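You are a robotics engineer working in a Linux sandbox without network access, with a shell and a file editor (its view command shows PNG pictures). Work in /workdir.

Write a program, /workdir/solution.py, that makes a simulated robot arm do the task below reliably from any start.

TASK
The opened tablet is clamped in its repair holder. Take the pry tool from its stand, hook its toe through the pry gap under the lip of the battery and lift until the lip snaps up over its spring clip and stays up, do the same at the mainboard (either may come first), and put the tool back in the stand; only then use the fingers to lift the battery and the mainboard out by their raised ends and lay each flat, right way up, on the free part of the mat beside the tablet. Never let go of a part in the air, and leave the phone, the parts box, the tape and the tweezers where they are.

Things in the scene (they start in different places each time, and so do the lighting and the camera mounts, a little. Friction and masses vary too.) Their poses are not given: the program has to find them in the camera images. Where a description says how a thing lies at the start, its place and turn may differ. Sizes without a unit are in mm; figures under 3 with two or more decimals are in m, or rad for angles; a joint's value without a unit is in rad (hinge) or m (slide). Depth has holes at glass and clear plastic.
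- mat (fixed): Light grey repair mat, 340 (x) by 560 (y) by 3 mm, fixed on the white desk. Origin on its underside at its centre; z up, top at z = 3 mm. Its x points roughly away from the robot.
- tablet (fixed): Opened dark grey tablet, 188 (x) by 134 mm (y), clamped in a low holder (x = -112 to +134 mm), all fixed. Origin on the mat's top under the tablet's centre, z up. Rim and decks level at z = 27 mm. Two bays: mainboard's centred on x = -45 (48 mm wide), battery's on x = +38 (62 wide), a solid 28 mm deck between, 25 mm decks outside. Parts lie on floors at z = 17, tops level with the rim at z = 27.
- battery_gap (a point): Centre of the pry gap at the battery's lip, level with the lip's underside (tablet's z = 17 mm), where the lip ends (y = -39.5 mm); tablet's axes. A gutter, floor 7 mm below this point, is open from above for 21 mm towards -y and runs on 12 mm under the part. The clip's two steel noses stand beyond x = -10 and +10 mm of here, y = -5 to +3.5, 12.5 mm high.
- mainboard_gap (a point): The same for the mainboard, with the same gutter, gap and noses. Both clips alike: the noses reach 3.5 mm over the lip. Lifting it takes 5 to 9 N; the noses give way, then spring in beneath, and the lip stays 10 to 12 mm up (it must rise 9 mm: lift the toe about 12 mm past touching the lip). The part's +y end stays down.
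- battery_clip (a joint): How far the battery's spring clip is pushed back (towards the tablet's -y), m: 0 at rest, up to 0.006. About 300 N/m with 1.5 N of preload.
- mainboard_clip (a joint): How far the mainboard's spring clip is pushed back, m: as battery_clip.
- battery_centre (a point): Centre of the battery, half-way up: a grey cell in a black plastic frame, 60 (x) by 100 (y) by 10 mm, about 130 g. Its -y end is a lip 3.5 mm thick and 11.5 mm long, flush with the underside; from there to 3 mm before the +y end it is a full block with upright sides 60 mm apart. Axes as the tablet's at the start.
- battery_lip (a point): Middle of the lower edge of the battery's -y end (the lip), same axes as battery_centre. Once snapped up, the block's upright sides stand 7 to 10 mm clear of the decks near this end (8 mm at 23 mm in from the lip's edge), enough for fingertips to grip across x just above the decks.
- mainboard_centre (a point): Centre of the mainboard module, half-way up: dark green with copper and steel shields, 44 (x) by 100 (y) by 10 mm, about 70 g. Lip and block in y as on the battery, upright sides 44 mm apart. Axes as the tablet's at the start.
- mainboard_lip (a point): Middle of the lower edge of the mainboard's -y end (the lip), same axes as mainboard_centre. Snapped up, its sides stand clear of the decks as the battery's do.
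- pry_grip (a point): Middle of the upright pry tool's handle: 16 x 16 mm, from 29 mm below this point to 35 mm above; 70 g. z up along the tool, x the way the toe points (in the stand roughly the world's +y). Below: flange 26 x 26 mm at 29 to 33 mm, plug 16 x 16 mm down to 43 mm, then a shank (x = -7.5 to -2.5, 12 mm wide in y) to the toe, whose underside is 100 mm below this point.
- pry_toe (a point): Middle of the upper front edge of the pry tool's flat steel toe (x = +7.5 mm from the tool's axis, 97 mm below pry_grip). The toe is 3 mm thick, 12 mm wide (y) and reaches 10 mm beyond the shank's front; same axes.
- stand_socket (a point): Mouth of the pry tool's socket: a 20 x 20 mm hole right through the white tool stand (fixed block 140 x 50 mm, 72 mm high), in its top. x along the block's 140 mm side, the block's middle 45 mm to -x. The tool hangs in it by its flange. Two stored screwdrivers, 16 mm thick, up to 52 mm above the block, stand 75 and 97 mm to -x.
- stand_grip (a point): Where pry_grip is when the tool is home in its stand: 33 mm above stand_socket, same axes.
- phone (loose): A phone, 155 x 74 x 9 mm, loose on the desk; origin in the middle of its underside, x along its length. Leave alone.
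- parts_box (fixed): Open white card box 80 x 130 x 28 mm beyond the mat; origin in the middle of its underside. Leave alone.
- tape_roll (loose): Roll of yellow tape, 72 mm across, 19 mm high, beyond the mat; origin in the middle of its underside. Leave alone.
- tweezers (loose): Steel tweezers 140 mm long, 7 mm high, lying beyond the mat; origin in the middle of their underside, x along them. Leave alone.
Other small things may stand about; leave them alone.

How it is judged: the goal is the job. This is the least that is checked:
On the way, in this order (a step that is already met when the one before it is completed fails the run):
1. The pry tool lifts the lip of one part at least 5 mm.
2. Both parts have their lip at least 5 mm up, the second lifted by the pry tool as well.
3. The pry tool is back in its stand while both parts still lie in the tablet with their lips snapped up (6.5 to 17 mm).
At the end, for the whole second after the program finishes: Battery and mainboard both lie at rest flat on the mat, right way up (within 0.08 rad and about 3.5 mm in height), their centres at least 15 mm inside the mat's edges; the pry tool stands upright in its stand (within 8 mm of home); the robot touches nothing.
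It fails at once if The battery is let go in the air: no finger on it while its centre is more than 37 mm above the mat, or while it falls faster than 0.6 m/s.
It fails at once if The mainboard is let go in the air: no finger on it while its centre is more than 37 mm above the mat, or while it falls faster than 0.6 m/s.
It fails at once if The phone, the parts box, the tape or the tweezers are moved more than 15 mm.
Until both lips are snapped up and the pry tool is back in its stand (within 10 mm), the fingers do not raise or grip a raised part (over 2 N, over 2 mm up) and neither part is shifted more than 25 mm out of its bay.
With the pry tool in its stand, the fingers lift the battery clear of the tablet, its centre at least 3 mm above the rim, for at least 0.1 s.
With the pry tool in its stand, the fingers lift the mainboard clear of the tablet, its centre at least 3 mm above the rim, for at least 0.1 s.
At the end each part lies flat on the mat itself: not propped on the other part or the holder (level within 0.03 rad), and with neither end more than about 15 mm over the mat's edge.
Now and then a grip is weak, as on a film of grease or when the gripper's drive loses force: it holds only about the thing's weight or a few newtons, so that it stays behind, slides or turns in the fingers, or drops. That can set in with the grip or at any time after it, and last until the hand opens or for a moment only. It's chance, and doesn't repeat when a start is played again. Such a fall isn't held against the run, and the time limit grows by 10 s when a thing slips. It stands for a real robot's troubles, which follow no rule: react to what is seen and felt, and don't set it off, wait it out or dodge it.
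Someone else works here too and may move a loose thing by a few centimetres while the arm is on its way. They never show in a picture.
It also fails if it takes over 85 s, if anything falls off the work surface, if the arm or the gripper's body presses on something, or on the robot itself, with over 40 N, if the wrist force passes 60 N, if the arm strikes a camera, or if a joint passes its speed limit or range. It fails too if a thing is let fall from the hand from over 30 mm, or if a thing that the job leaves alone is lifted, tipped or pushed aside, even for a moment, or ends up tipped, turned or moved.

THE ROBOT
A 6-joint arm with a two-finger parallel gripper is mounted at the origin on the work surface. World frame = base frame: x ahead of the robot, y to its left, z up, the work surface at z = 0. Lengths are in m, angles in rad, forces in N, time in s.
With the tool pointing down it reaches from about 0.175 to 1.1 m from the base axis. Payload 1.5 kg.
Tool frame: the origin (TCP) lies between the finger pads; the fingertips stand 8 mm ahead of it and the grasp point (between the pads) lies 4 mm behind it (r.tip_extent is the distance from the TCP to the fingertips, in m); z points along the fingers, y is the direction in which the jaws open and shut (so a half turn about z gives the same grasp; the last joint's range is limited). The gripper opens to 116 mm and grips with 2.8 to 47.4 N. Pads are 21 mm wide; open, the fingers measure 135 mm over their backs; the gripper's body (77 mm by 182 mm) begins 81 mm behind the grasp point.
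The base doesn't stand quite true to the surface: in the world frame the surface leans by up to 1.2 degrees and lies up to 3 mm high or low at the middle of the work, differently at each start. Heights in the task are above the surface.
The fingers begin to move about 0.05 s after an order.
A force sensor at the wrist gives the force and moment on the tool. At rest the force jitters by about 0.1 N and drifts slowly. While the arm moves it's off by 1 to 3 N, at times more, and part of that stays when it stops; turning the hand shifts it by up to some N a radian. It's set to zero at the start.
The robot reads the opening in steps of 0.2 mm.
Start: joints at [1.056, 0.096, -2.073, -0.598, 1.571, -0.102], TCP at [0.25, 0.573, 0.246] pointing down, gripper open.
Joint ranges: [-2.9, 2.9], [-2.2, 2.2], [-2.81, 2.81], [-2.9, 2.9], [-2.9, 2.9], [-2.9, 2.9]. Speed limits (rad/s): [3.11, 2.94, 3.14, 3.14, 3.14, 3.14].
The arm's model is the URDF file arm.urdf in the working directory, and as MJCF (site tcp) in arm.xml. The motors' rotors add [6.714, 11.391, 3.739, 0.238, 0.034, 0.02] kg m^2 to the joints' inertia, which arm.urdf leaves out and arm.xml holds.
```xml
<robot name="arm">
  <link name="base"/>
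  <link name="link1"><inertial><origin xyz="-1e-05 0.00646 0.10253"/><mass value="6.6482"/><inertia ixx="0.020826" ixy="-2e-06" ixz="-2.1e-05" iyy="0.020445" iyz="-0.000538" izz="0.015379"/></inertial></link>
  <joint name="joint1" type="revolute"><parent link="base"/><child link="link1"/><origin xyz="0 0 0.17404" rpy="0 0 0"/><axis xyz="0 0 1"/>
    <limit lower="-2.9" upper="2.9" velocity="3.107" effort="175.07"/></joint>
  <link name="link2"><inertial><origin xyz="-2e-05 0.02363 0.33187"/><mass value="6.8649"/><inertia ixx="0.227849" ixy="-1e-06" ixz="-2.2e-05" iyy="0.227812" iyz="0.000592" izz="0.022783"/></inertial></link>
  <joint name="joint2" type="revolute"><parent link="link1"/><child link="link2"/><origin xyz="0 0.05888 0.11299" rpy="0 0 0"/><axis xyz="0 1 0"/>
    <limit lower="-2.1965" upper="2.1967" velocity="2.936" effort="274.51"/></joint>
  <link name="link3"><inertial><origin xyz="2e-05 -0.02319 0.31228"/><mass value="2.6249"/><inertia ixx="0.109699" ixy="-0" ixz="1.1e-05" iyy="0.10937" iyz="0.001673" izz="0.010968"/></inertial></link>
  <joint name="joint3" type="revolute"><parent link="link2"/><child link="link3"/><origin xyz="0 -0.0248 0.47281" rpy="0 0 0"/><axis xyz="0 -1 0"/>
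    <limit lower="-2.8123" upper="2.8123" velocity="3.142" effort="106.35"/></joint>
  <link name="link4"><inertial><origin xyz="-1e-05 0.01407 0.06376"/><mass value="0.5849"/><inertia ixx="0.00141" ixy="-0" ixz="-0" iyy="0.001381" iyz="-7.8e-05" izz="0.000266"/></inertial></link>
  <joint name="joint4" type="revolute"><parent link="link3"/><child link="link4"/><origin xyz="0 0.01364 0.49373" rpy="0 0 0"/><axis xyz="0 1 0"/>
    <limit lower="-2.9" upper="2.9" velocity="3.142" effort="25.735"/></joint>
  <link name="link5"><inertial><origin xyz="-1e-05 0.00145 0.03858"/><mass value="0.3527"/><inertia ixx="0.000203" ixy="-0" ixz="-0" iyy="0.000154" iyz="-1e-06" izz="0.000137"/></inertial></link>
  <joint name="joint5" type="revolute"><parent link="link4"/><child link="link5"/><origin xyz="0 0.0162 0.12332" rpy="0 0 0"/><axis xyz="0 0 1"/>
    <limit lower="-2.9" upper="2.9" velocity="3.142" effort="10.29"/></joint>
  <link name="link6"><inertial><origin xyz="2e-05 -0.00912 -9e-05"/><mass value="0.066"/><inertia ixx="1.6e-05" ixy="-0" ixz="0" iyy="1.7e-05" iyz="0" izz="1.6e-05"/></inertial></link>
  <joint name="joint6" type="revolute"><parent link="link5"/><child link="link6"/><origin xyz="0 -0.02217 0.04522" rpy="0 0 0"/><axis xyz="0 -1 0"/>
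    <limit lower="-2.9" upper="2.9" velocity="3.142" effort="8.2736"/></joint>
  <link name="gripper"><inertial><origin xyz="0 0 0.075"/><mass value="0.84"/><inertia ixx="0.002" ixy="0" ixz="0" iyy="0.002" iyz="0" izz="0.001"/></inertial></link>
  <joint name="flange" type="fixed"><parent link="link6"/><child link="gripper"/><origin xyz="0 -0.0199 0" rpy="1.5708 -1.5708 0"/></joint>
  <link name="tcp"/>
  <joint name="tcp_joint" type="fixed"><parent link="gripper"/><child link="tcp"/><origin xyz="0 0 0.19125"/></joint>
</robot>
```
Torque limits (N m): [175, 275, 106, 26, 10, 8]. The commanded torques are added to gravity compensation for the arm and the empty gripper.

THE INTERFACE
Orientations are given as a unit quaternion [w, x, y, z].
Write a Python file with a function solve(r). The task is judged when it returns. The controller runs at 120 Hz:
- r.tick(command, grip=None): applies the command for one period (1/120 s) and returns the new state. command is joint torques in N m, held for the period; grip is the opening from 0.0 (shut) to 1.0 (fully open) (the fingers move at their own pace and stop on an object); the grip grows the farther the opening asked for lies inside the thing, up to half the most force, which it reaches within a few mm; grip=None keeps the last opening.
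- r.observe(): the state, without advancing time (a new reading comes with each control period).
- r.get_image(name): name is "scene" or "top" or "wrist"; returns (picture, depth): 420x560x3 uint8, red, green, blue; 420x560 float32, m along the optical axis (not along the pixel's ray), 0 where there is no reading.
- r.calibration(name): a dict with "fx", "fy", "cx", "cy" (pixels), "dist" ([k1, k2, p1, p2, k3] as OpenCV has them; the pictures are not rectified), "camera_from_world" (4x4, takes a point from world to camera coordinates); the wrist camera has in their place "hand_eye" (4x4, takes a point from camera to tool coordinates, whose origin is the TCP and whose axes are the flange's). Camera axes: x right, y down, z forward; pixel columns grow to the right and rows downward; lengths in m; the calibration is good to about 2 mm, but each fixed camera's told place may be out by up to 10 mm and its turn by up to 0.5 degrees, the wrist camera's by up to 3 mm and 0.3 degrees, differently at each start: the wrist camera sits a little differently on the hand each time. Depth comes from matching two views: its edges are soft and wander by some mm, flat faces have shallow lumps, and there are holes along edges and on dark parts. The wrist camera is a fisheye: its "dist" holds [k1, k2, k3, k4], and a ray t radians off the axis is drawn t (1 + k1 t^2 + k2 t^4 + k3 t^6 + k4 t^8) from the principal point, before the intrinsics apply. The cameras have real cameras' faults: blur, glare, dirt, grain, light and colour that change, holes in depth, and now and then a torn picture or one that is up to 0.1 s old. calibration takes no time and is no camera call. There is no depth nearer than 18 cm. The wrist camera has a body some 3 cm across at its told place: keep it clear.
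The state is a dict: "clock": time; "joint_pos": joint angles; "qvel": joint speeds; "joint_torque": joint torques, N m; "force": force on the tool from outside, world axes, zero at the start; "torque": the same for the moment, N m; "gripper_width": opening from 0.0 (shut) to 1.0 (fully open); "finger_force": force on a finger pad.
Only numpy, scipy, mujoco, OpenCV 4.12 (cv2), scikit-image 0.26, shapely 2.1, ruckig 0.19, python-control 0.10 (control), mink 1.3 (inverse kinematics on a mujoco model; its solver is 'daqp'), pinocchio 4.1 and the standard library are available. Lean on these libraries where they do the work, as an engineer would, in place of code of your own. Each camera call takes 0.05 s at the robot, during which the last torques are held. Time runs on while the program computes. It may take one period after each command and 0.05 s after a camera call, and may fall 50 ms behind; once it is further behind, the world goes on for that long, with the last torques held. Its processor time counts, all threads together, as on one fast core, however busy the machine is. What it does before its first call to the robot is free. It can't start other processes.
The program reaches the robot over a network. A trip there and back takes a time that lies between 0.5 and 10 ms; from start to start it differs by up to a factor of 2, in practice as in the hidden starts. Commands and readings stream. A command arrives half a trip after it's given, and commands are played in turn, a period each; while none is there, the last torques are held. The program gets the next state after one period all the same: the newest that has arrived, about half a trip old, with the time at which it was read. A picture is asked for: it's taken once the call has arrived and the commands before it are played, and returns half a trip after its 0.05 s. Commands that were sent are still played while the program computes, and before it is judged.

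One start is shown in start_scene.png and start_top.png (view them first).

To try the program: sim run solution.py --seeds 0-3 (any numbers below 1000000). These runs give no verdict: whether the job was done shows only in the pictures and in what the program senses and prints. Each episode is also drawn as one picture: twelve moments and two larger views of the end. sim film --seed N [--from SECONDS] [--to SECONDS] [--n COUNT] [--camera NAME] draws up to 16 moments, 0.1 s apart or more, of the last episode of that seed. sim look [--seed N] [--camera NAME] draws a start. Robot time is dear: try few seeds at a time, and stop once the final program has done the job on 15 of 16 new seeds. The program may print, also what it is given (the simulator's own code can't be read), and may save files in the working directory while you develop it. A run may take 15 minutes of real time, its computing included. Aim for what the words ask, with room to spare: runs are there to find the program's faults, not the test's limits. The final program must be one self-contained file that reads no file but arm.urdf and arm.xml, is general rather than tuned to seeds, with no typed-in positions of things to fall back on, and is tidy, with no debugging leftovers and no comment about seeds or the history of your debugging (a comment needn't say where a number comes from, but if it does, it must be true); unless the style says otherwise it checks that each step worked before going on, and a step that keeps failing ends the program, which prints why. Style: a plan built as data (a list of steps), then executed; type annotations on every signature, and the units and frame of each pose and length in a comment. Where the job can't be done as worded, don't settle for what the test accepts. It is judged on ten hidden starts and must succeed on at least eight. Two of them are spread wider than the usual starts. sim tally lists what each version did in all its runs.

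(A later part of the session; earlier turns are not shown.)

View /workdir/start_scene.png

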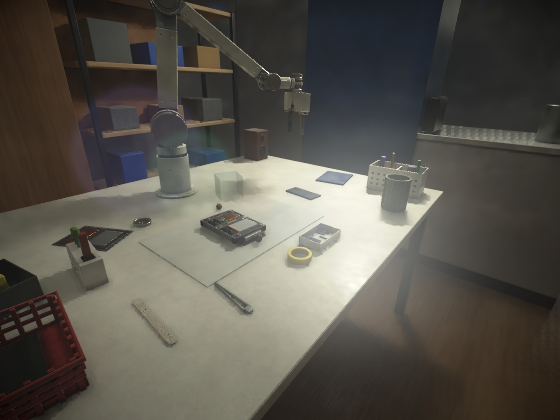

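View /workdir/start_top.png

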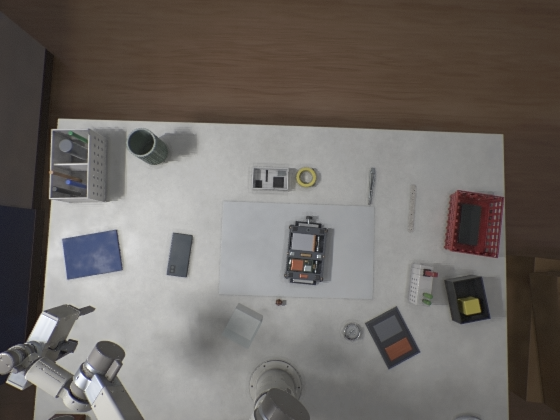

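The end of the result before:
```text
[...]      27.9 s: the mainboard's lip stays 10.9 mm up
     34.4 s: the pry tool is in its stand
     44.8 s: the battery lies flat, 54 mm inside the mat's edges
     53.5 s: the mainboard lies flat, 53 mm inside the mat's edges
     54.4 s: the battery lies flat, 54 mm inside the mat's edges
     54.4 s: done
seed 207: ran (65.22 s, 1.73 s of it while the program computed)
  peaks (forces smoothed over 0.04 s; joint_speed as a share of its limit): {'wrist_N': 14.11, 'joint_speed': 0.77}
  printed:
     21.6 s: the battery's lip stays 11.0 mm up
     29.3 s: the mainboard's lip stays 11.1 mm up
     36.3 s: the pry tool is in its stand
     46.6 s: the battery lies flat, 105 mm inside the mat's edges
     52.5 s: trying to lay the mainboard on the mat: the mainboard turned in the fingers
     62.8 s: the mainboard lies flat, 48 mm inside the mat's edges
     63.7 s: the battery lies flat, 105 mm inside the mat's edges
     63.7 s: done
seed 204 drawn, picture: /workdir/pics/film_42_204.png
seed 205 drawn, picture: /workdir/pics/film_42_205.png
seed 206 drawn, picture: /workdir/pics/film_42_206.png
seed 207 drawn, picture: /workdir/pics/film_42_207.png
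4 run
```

```bash
cd /workdir; sim film --seed 207 --from 51 --to 55.5 --n 16 --camera scene; sim film --seed 204 --from 54.9 --to 59.4 --n 16 --camera scene; python - <<'E'
import cv2,glob,numpy as np,os
fs=[glob.glob(f'pics/film_*_{s}.png')[0] for s in range(200,208)]
ims=[cv2.imread(f)[675:] for f in fs]
cv2.imwrite('pics/a.png',cv2.resize(np.vstack([np.hstack(ims[i:i+2]) for i in range(0,8,2)]),None,fx=.8,fy=.8,interpolation=cv2.INTER_AREA))
ps=sorted(glob.glob('pics/part_*_20*.png')); print(ps,[cv2.imread(p).shape for p in ps])
E
```

View /workdir/pics/a.png

```text
picture: /workdir/pics/part_4_207.png
picture: /workdir/pics/part_5_204.png
['pics/part_4_207.png', 'pics/part_5_204.png'] [(900, 1200, 3), (900, 1200, 3)]
```

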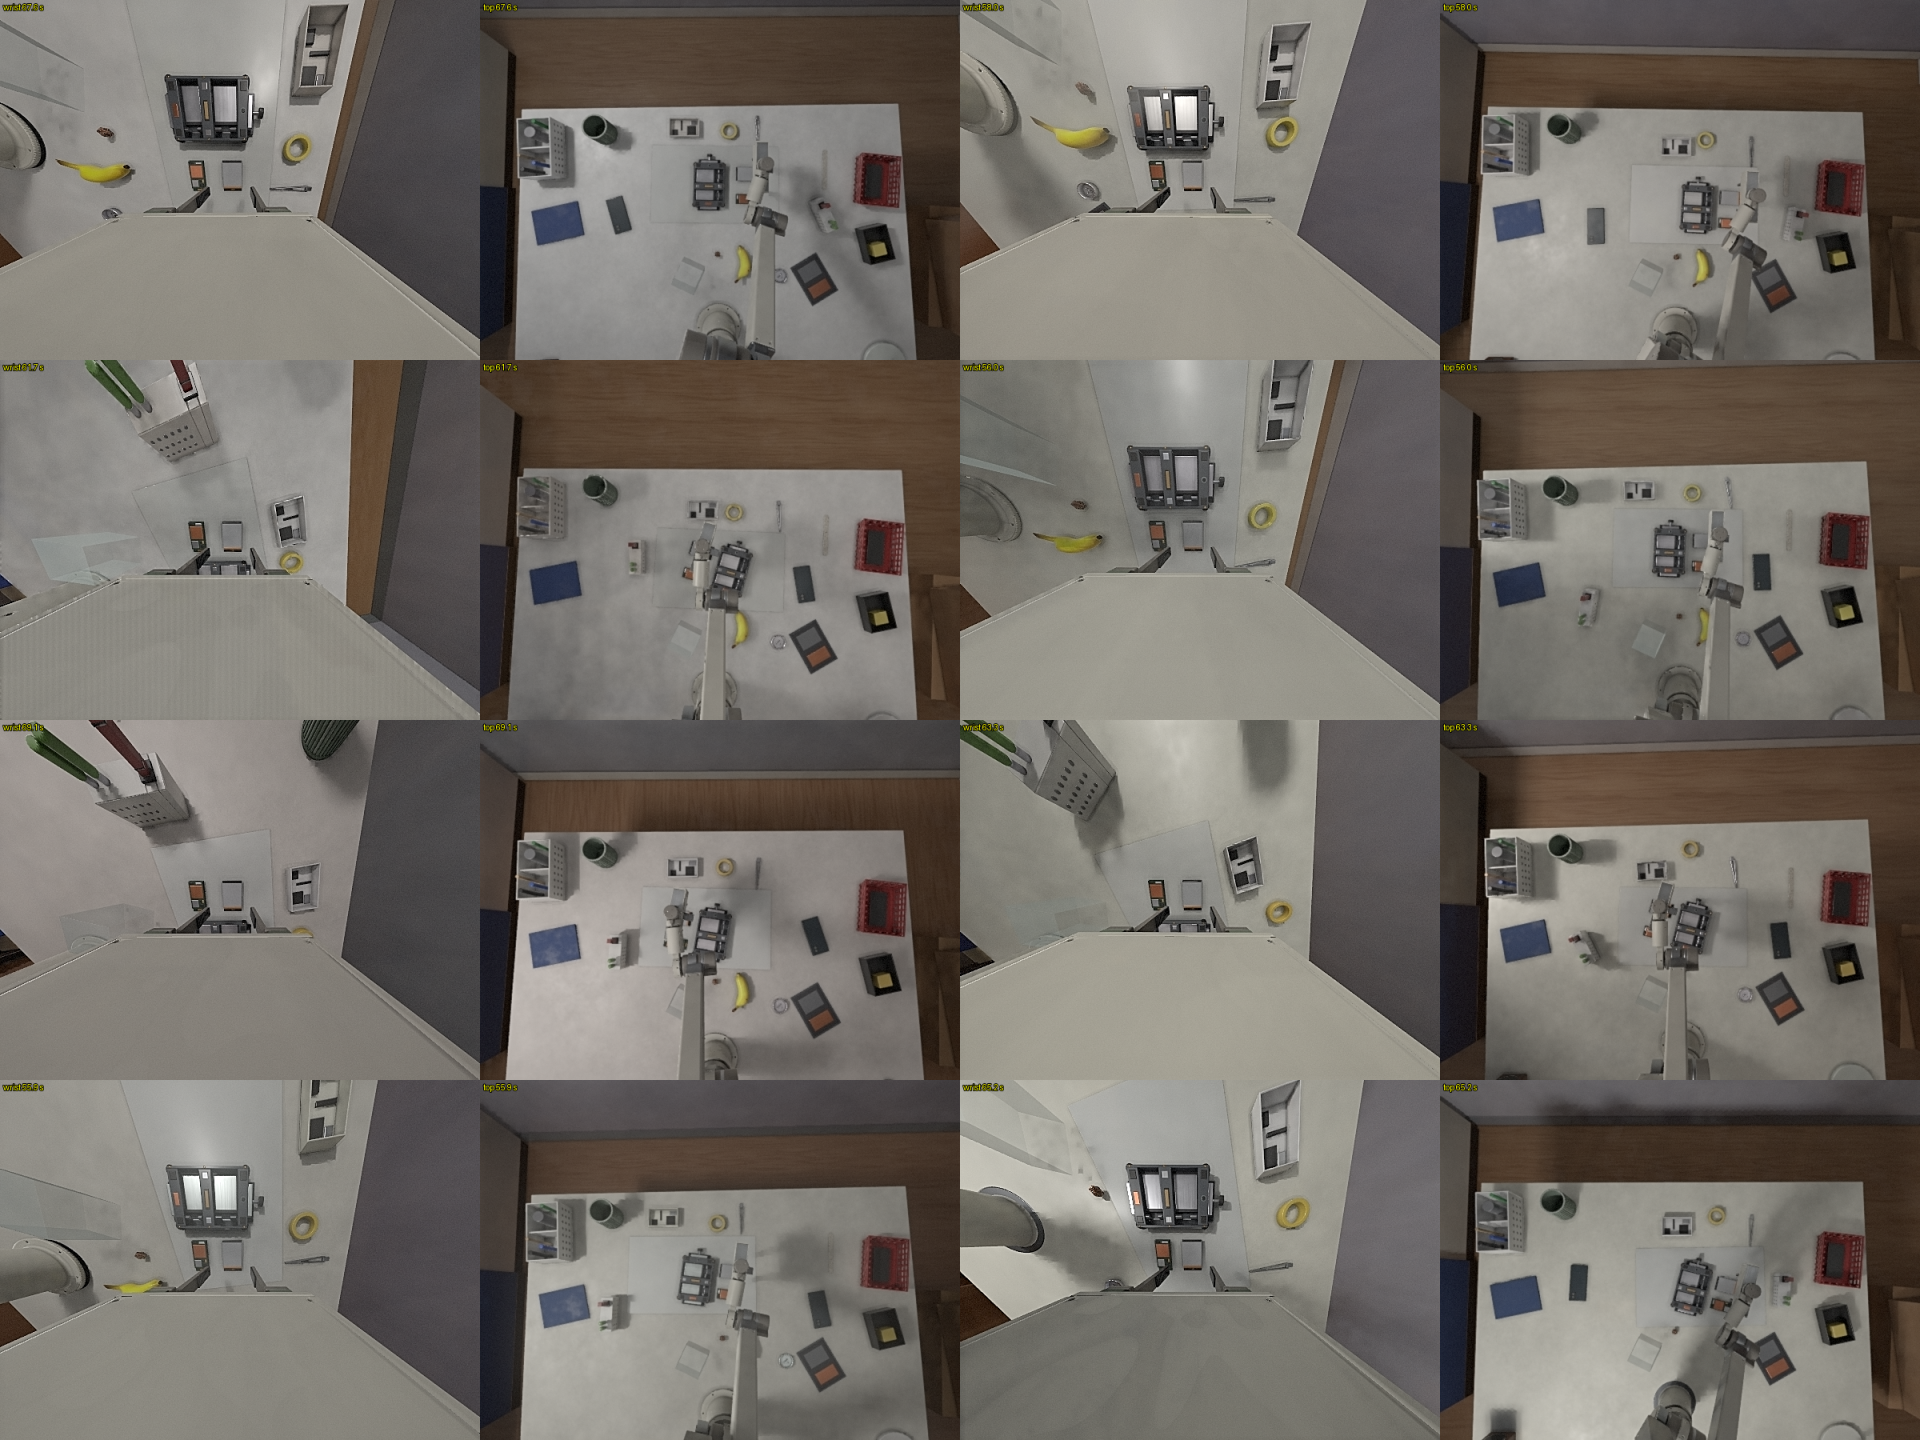

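```bash
cd /workdir; sim film --seed 207 --from 50.4 --to 54.2 --n 16 --camera wrist; python - <<'E'
import cv2,numpy as np
a=cv2.imread('pics/part_6_207.png'); t=[a[r*225+70:r*225+140,c*300+105:c*300+195] for r in range(4) for c in range(4)]
t=[cv2.resize(x,None,fx=4.5,fy=4.5,interpolation=cv2.INTER_CUBIC) for x in t]
cv2.imwrite('pics/b.png',np.vstack([np.hstack(t[i:i+4]) for i in range(0,16,4)]))
E
sim run solution.py --seeds 208-211; sim run solution.py --seeds 212-215
```

View /workdir/pics/b.png

```text
picture: /workdir/pics/part_6_207.png
seed 208: ran (58.46 s, 1.44 s of it while the program computed)
  peaks (forces smoothed over 0.04 s; joint_speed as a share of its limit): {'wrist_N': 13.69, 'joint_speed': 0.76}
  printed:
     20.9 s: the battery's lip stays 11.2 mm up
     28.5 s: the mainboard's lip stays 11.3 mm up
     35.1 s: the pry tool is in its stand
     46.6 s: the battery lies flat, 63 mm inside the mat's edges
     56.0 s: the mainboard lies flat, 64 mm inside the mat's edges
     57.0 s: the battery lies flat, 63 mm inside the mat's edges
     57.0 s: done
seed 209: ran (58.23 s, 1.47 s of it while the program computed)
  peaks (forces smoothed over 0.04 s; joint_speed as a share of its limit): {'wrist_N': 10.27, 'joint_speed': 0.76}
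  printed:
     21.0 s: the battery's lip stays 11.0 mm up
     28.6 s: the mainboard's lip stays 11.1 mm up
     35.8 s: the pry tool is in its stand
     46.5 s: the battery lies flat, 90 mm inside the mat's edges
     55.8 s: the mainboard lies flat, 77 mm inside the mat's edges
     56.7 s: the battery lies flat, 90 mm inside the mat's edges
     56.7 s: done
seed 210: ran (57.68 s, 1.38 s of it while the program computed)
  peaks (forces smoothed over 0.04 s; joint_speed as a share of its limit): {'wrist_N': 7.65, 'joint_speed': 0.76}
  printed:
     21.4 s: the battery's lip stays 10.9 mm up
     29.0 s: the mainboard's lip stays 11.3 mm up
     35.9 s: the pry tool is in its stand
     46.3 s: the battery lies flat, 80 mm inside the mat's edges
     55.2 s: the mainboard lies flat, 53 mm inside the mat's edges
     56.2 s: the battery lies flat, 80 mm inside the mat's edges
     56.2 s: done
seed 211: ran (56.74 s, 1.53 s of it while the program computed)
  peaks (forces smoothed over 0.04 s; joint_speed as a share of its limit): {'wrist_N': 13.84, 'joint_speed': 0.76}
  printed:
     21.0 s: the battery's lip stays 10.5 mm up
     28.6 s: the mainboard's lip stays 10.8 mm up
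     35.2 s: the pry tool is in its stand
     45.6 s: the battery lies flat, 73 mm inside the mat's edges
     54.3 s: the mainboard lies flat, 63 mm inside the mat's edges
     55.2 s: the battery lies flat, 73 mm inside the mat's edges
     55.2 s: done
seed 208 drawn, picture: /workdir/pics/film_46_208.png
seed 209 drawn, picture: /workdir/pics/film_46_209.png
seed 210 drawn, picture: /workdir/pics/film_46_210.png
seed 211 drawn, picture: /workdir/pics/film_46_211.png
4 run
seed 212: ran (58.32 s, 1.31 s of it while the program computed)
  peaks (forces smoothed over 0.04 s; joint_speed as a share of its limit): {'wrist_N': 13.23, 'joint_speed': 0.77}
  printed:
     21.1 s: the battery's lip stays 11.2 mm up
     28.7 s: the mainboard's lip stays 11.4 mm up
     35.9 s: the pry tool is in its stand
     46.6 s: the battery lies flat, 92 mm inside the mat's edges
     55.8 s: the mainboard lies flat, 83 mm inside the mat's edges
     56.8 s: the battery lies flat, 92 mm inside the mat's edges
     56.8 s: done
seed 213: ran (67.13 s, 1.85 s of it while the program computed)
  peaks (forces smoothed over 0.04 s; joint_speed as a share of its limit): {'wrist_N': 11.72, 'joint_speed': 0.76}
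  printed:
     21.1 s: the battery's lip stays 11.1 mm up
     28.7 s: the mainboard's lip stays 11.4 mm up
     35.4 s: the pry tool is in its stand
     46.1 s: the battery lies flat, 101 mm inside the mat's edges
     50.4 s: trying to lay the mainboard on the mat: it has slipped out of the fingers
     55.2 s: trying to lay the mainboard on the mat: it has slipped out of the fingers
     64.7 s: the mainboard lies flat, 50 mm inside the mat's edges
     65.6 s: the battery lies flat, 101 mm inside the mat's edges
     65.6 s: done
seed 214: ran (58.21 s, 1.34 s of it while the program computed)
  peaks (forces smoothed over 0.04 s; joint_speed as a share of its limit): {'wrist_N': 9.75, 'joint_speed': 0.76}
  printed:
     21.8 s: the battery's lip stays 11.2 mm up
     29.4 s: the mainboard's lip stays 11.3 mm up
     36.4 s: the pry tool is in its stand
     46.7 s: the battery lies flat, 52 mm inside the mat's edges
     55.8 s: the mainboard lies flat, 50 mm inside the mat's edges
     56.7 s: the battery lies flat, 52 mm inside the mat's edges
     56.7 s: done
seed 215: ran (56.34 s, 1.41 s of it while the program computed)
  peaks (forces smoothed over 0.04 s; joint_speed as a share of its limit): {'wrist_N': 9.42, 'joint_speed': 0.76}
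  printed:
     20.4 s: the battery's lip stays 10.9 mm up
     28.1 s: the mainboard's lip stays 11.1 mm up
     34.5 s: the pry tool is in its stand
     45.1 s: the battery lies flat, 72 mm inside the mat's edges
     53.9 s: the mainboard lies flat, 84 mm inside the mat's edges
     54.9 s: the battery lies flat, 72 mm inside the mat's edges
     54.9 s: done
seed 212 drawn, picture: /workdir/pics/film_50_212.png
seed 213 drawn, picture: /workdir/pics/film_50_213.png
seed 214 drawn, picture: /workdir/pics/film_50_214.png
seed 215 drawn, picture: /workdir/pics/film_50_215.png
4 run
```

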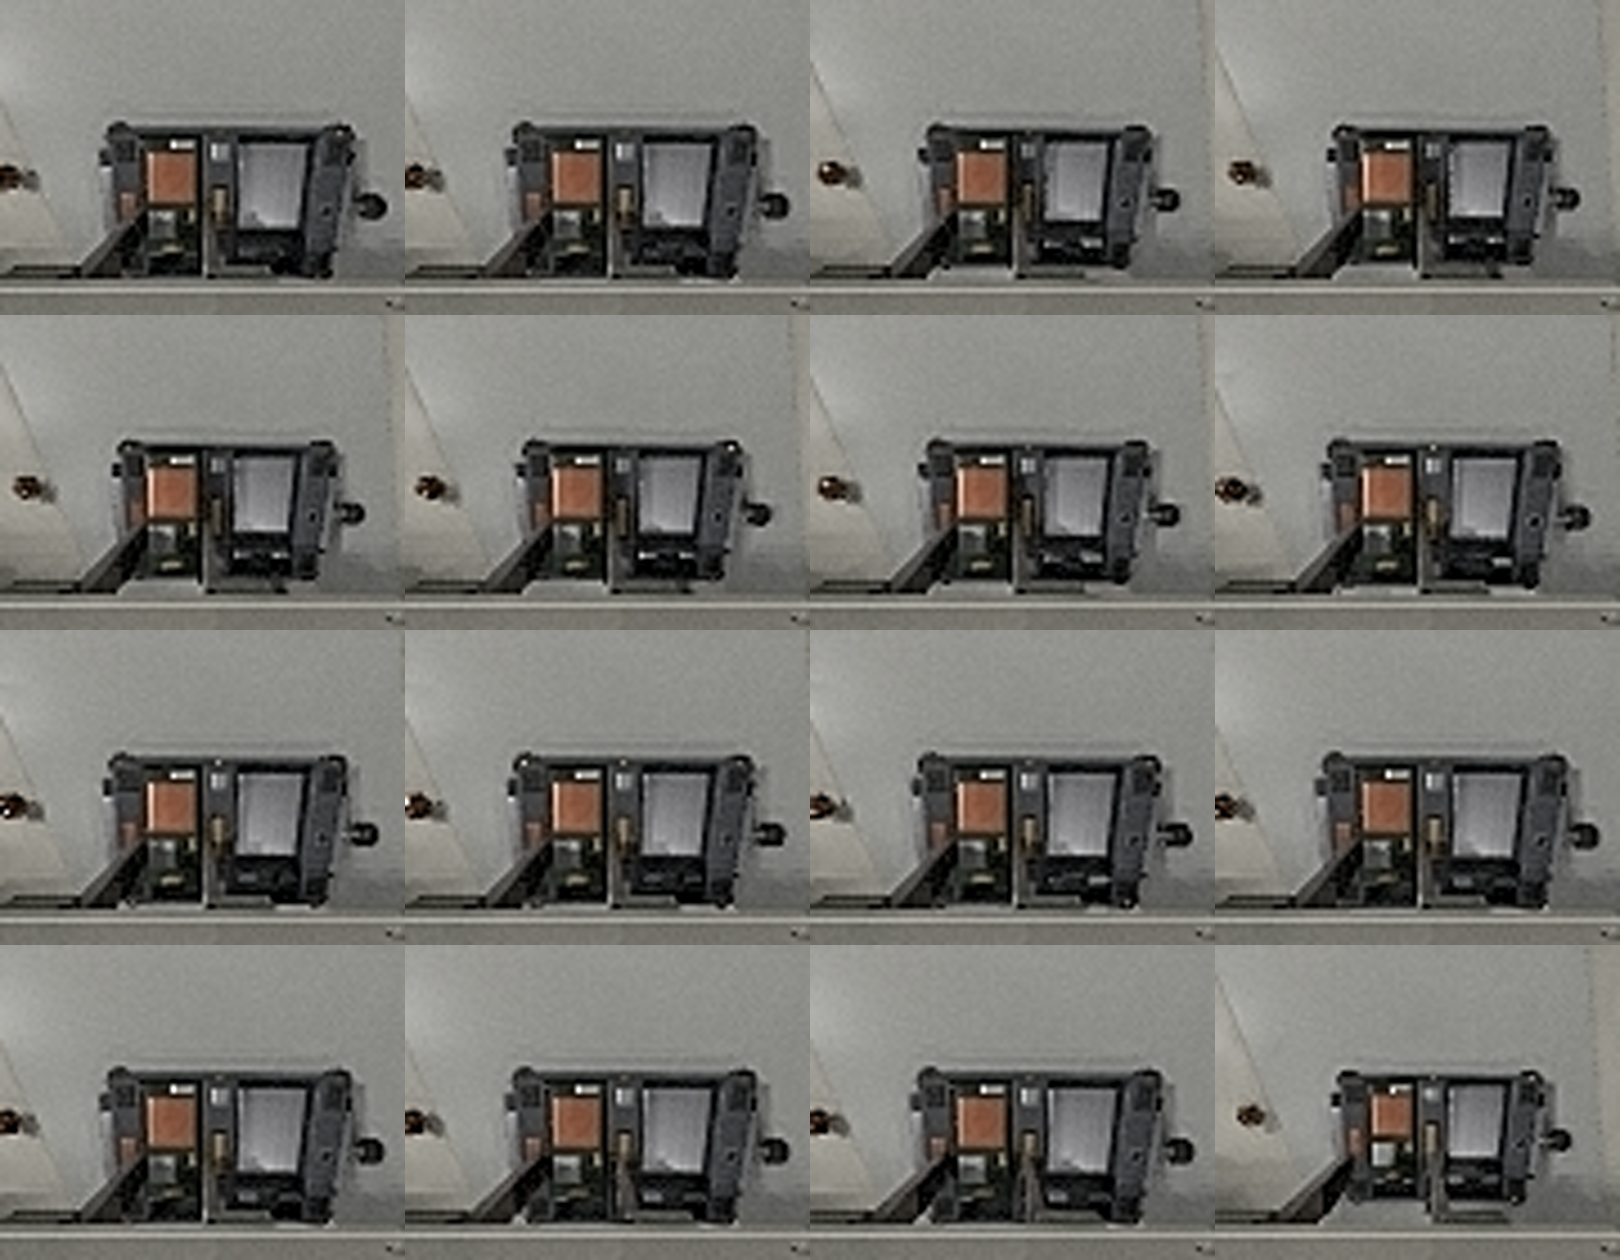

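```bash
cd /workdir; python - <<'E'
import cv2,glob,numpy as np,ast
ims=[cv2.imread(glob.glob(f'pics/film_*_{s}.png')[0]) for s in range(208,216)]
rows=[np.hstack([np.vstack([m[:225,:300],m[450:675,900:]]),m[675:]]) for m in ims]
cv2.imwrite('pics/a.png',cv2.resize(np.vstack([np.hstack(rows[i:i+2]) for i in range(0,8,2)]),None,fx=.66,fy=.66,interpolation=cv2.INTER_AREA))
src=open('solution.py').read(); t=ast.parse(src)
print('unannotated',[f.name for f in ast.walk(t) if isinstance(f,ast.FunctionDef) and (f.returns is None or any(a.annotation is None and a.arg!='self' for a in f.args.args))])
used={n.id for n in ast.walk(t) if isinstance(n,ast.Name) and isinstance(n.ctx,ast.Load)}|{n.attr for n in ast.walk(t) if isinstance(n,ast.Attribute)}
print('unused',{n.id for n in ast.walk(t) if isinstance(n,ast.Name) and isinstance(n.ctx,ast.Store)}-used,{f.name for f in ast.walk(t) if isinstance(f,ast.FunctionDef)}-used)
E
grep -niE "seed|DEV|debug|open\(" solution.py; md5sum solution.py; sim tally | tail -12
```

View /workdir/pics/a.png

```text
unannotated []
unused {'_'} {'__init__'}
e311435158888de97d43e685d8c2e086  solution.py
version 1, dev/probe0.py: 2 runs, on seeds 0-1; peak wrist force 0 N, highest fall 0 mm, largest shift of a thing to be left alone 0 mm
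version 2, dev/run.py: 1 runs, on seeds 1; peak wrist force 3 N, highest fall 0 mm, largest shift of a thing to be left alone 0 mm
version 3, dev/run.py: 1 runs, on seeds 1; peak wrist force 24 N, highest fall 0 mm, largest shift of a thing to be left alone 0 mm
version 4, dev/run.py: 2 runs, on seeds 0-1; peak wrist force 11 N, highest fall 0 mm, largest shift of a thing to be left alone 0 mm
version 5, dev/run.py: 8 runs, on seeds 0,2-8; peak wrist force 12 N, highest fall 0 mm, largest shift of a thing to be left alone 0 mm
version 6, dev/run.py: 4 runs, on seeds 0-1,3-4; peak wrist force 18 N, highest fall 91 mm, largest shift of a thing to be left alone 0 mm
version 7, dev/run.py: 4 runs, on seeds 0-1,3-4; peak wrist force 14 N, highest fall 109 mm, largest shift of a thing to be left alone 0 mm
version 8, dev/run.py: 4 runs, on seeds 0-1,3-4; peak wrist force 12 N, highest fall 15 mm, largest shift of a thing to be left alone 0 mm
version 9, dev/run.py: 4 runs, on seeds 5-8; peak wrist force 15 N, highest fall 88 mm, largest shift of a thing to be left alone 0 mm
version 10, dev/run.py: 2 runs, on seeds 6,8; peak wrist force 11 N, highest fall 87 mm, largest shift of a thing to be left alone 0 mm
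version 11, dev/run.py: 2 runs, on seeds 6,8; peak wrist force 14 N, highest fall 98 mm, largest shift of a thing to be left alone 0 mm
version 12, solution.py as it stands: 16 runs, on seeds 200-215; peak wrist force 14 N, highest fall 0 mm, largest shift of a thing to be left alone 0 mm
```

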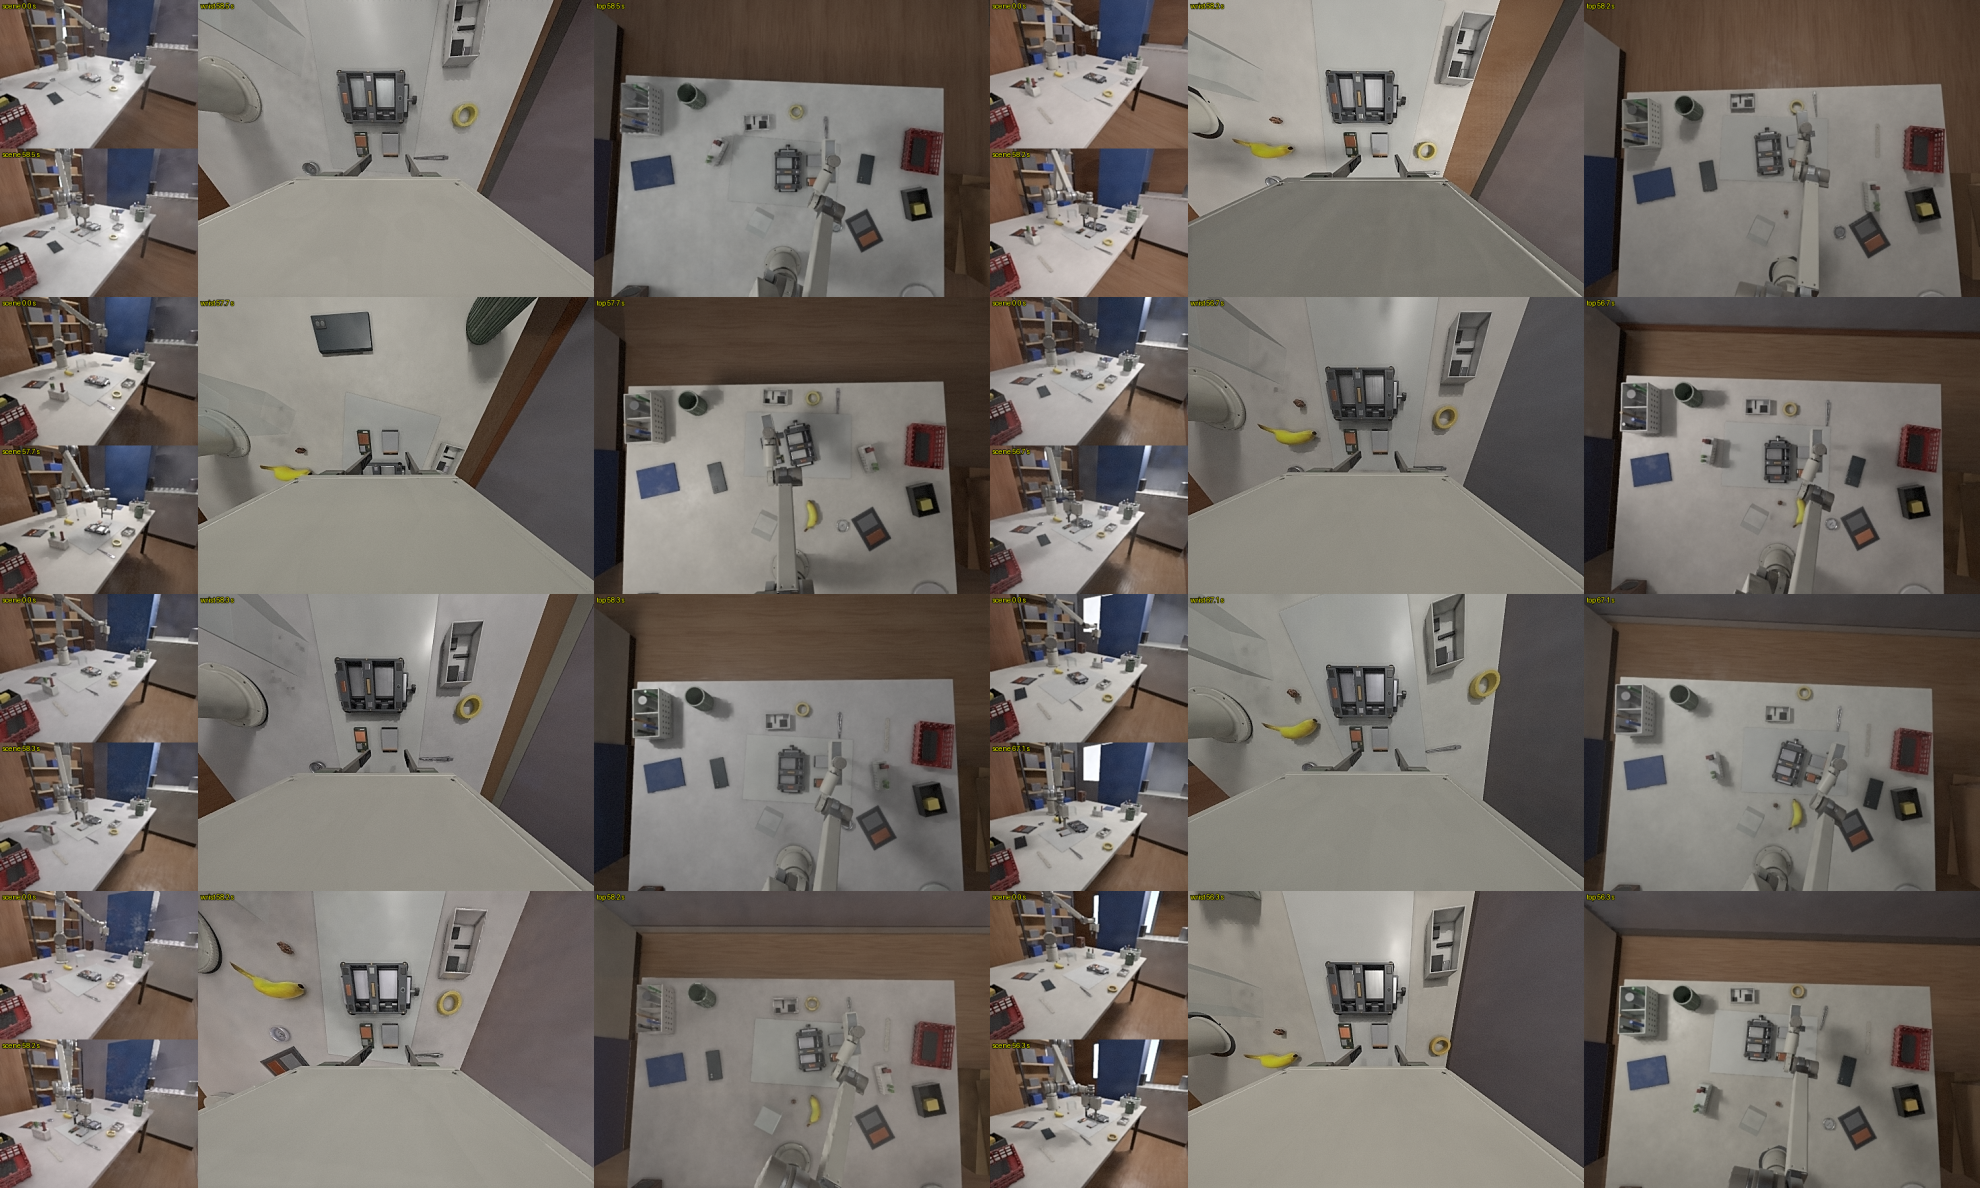

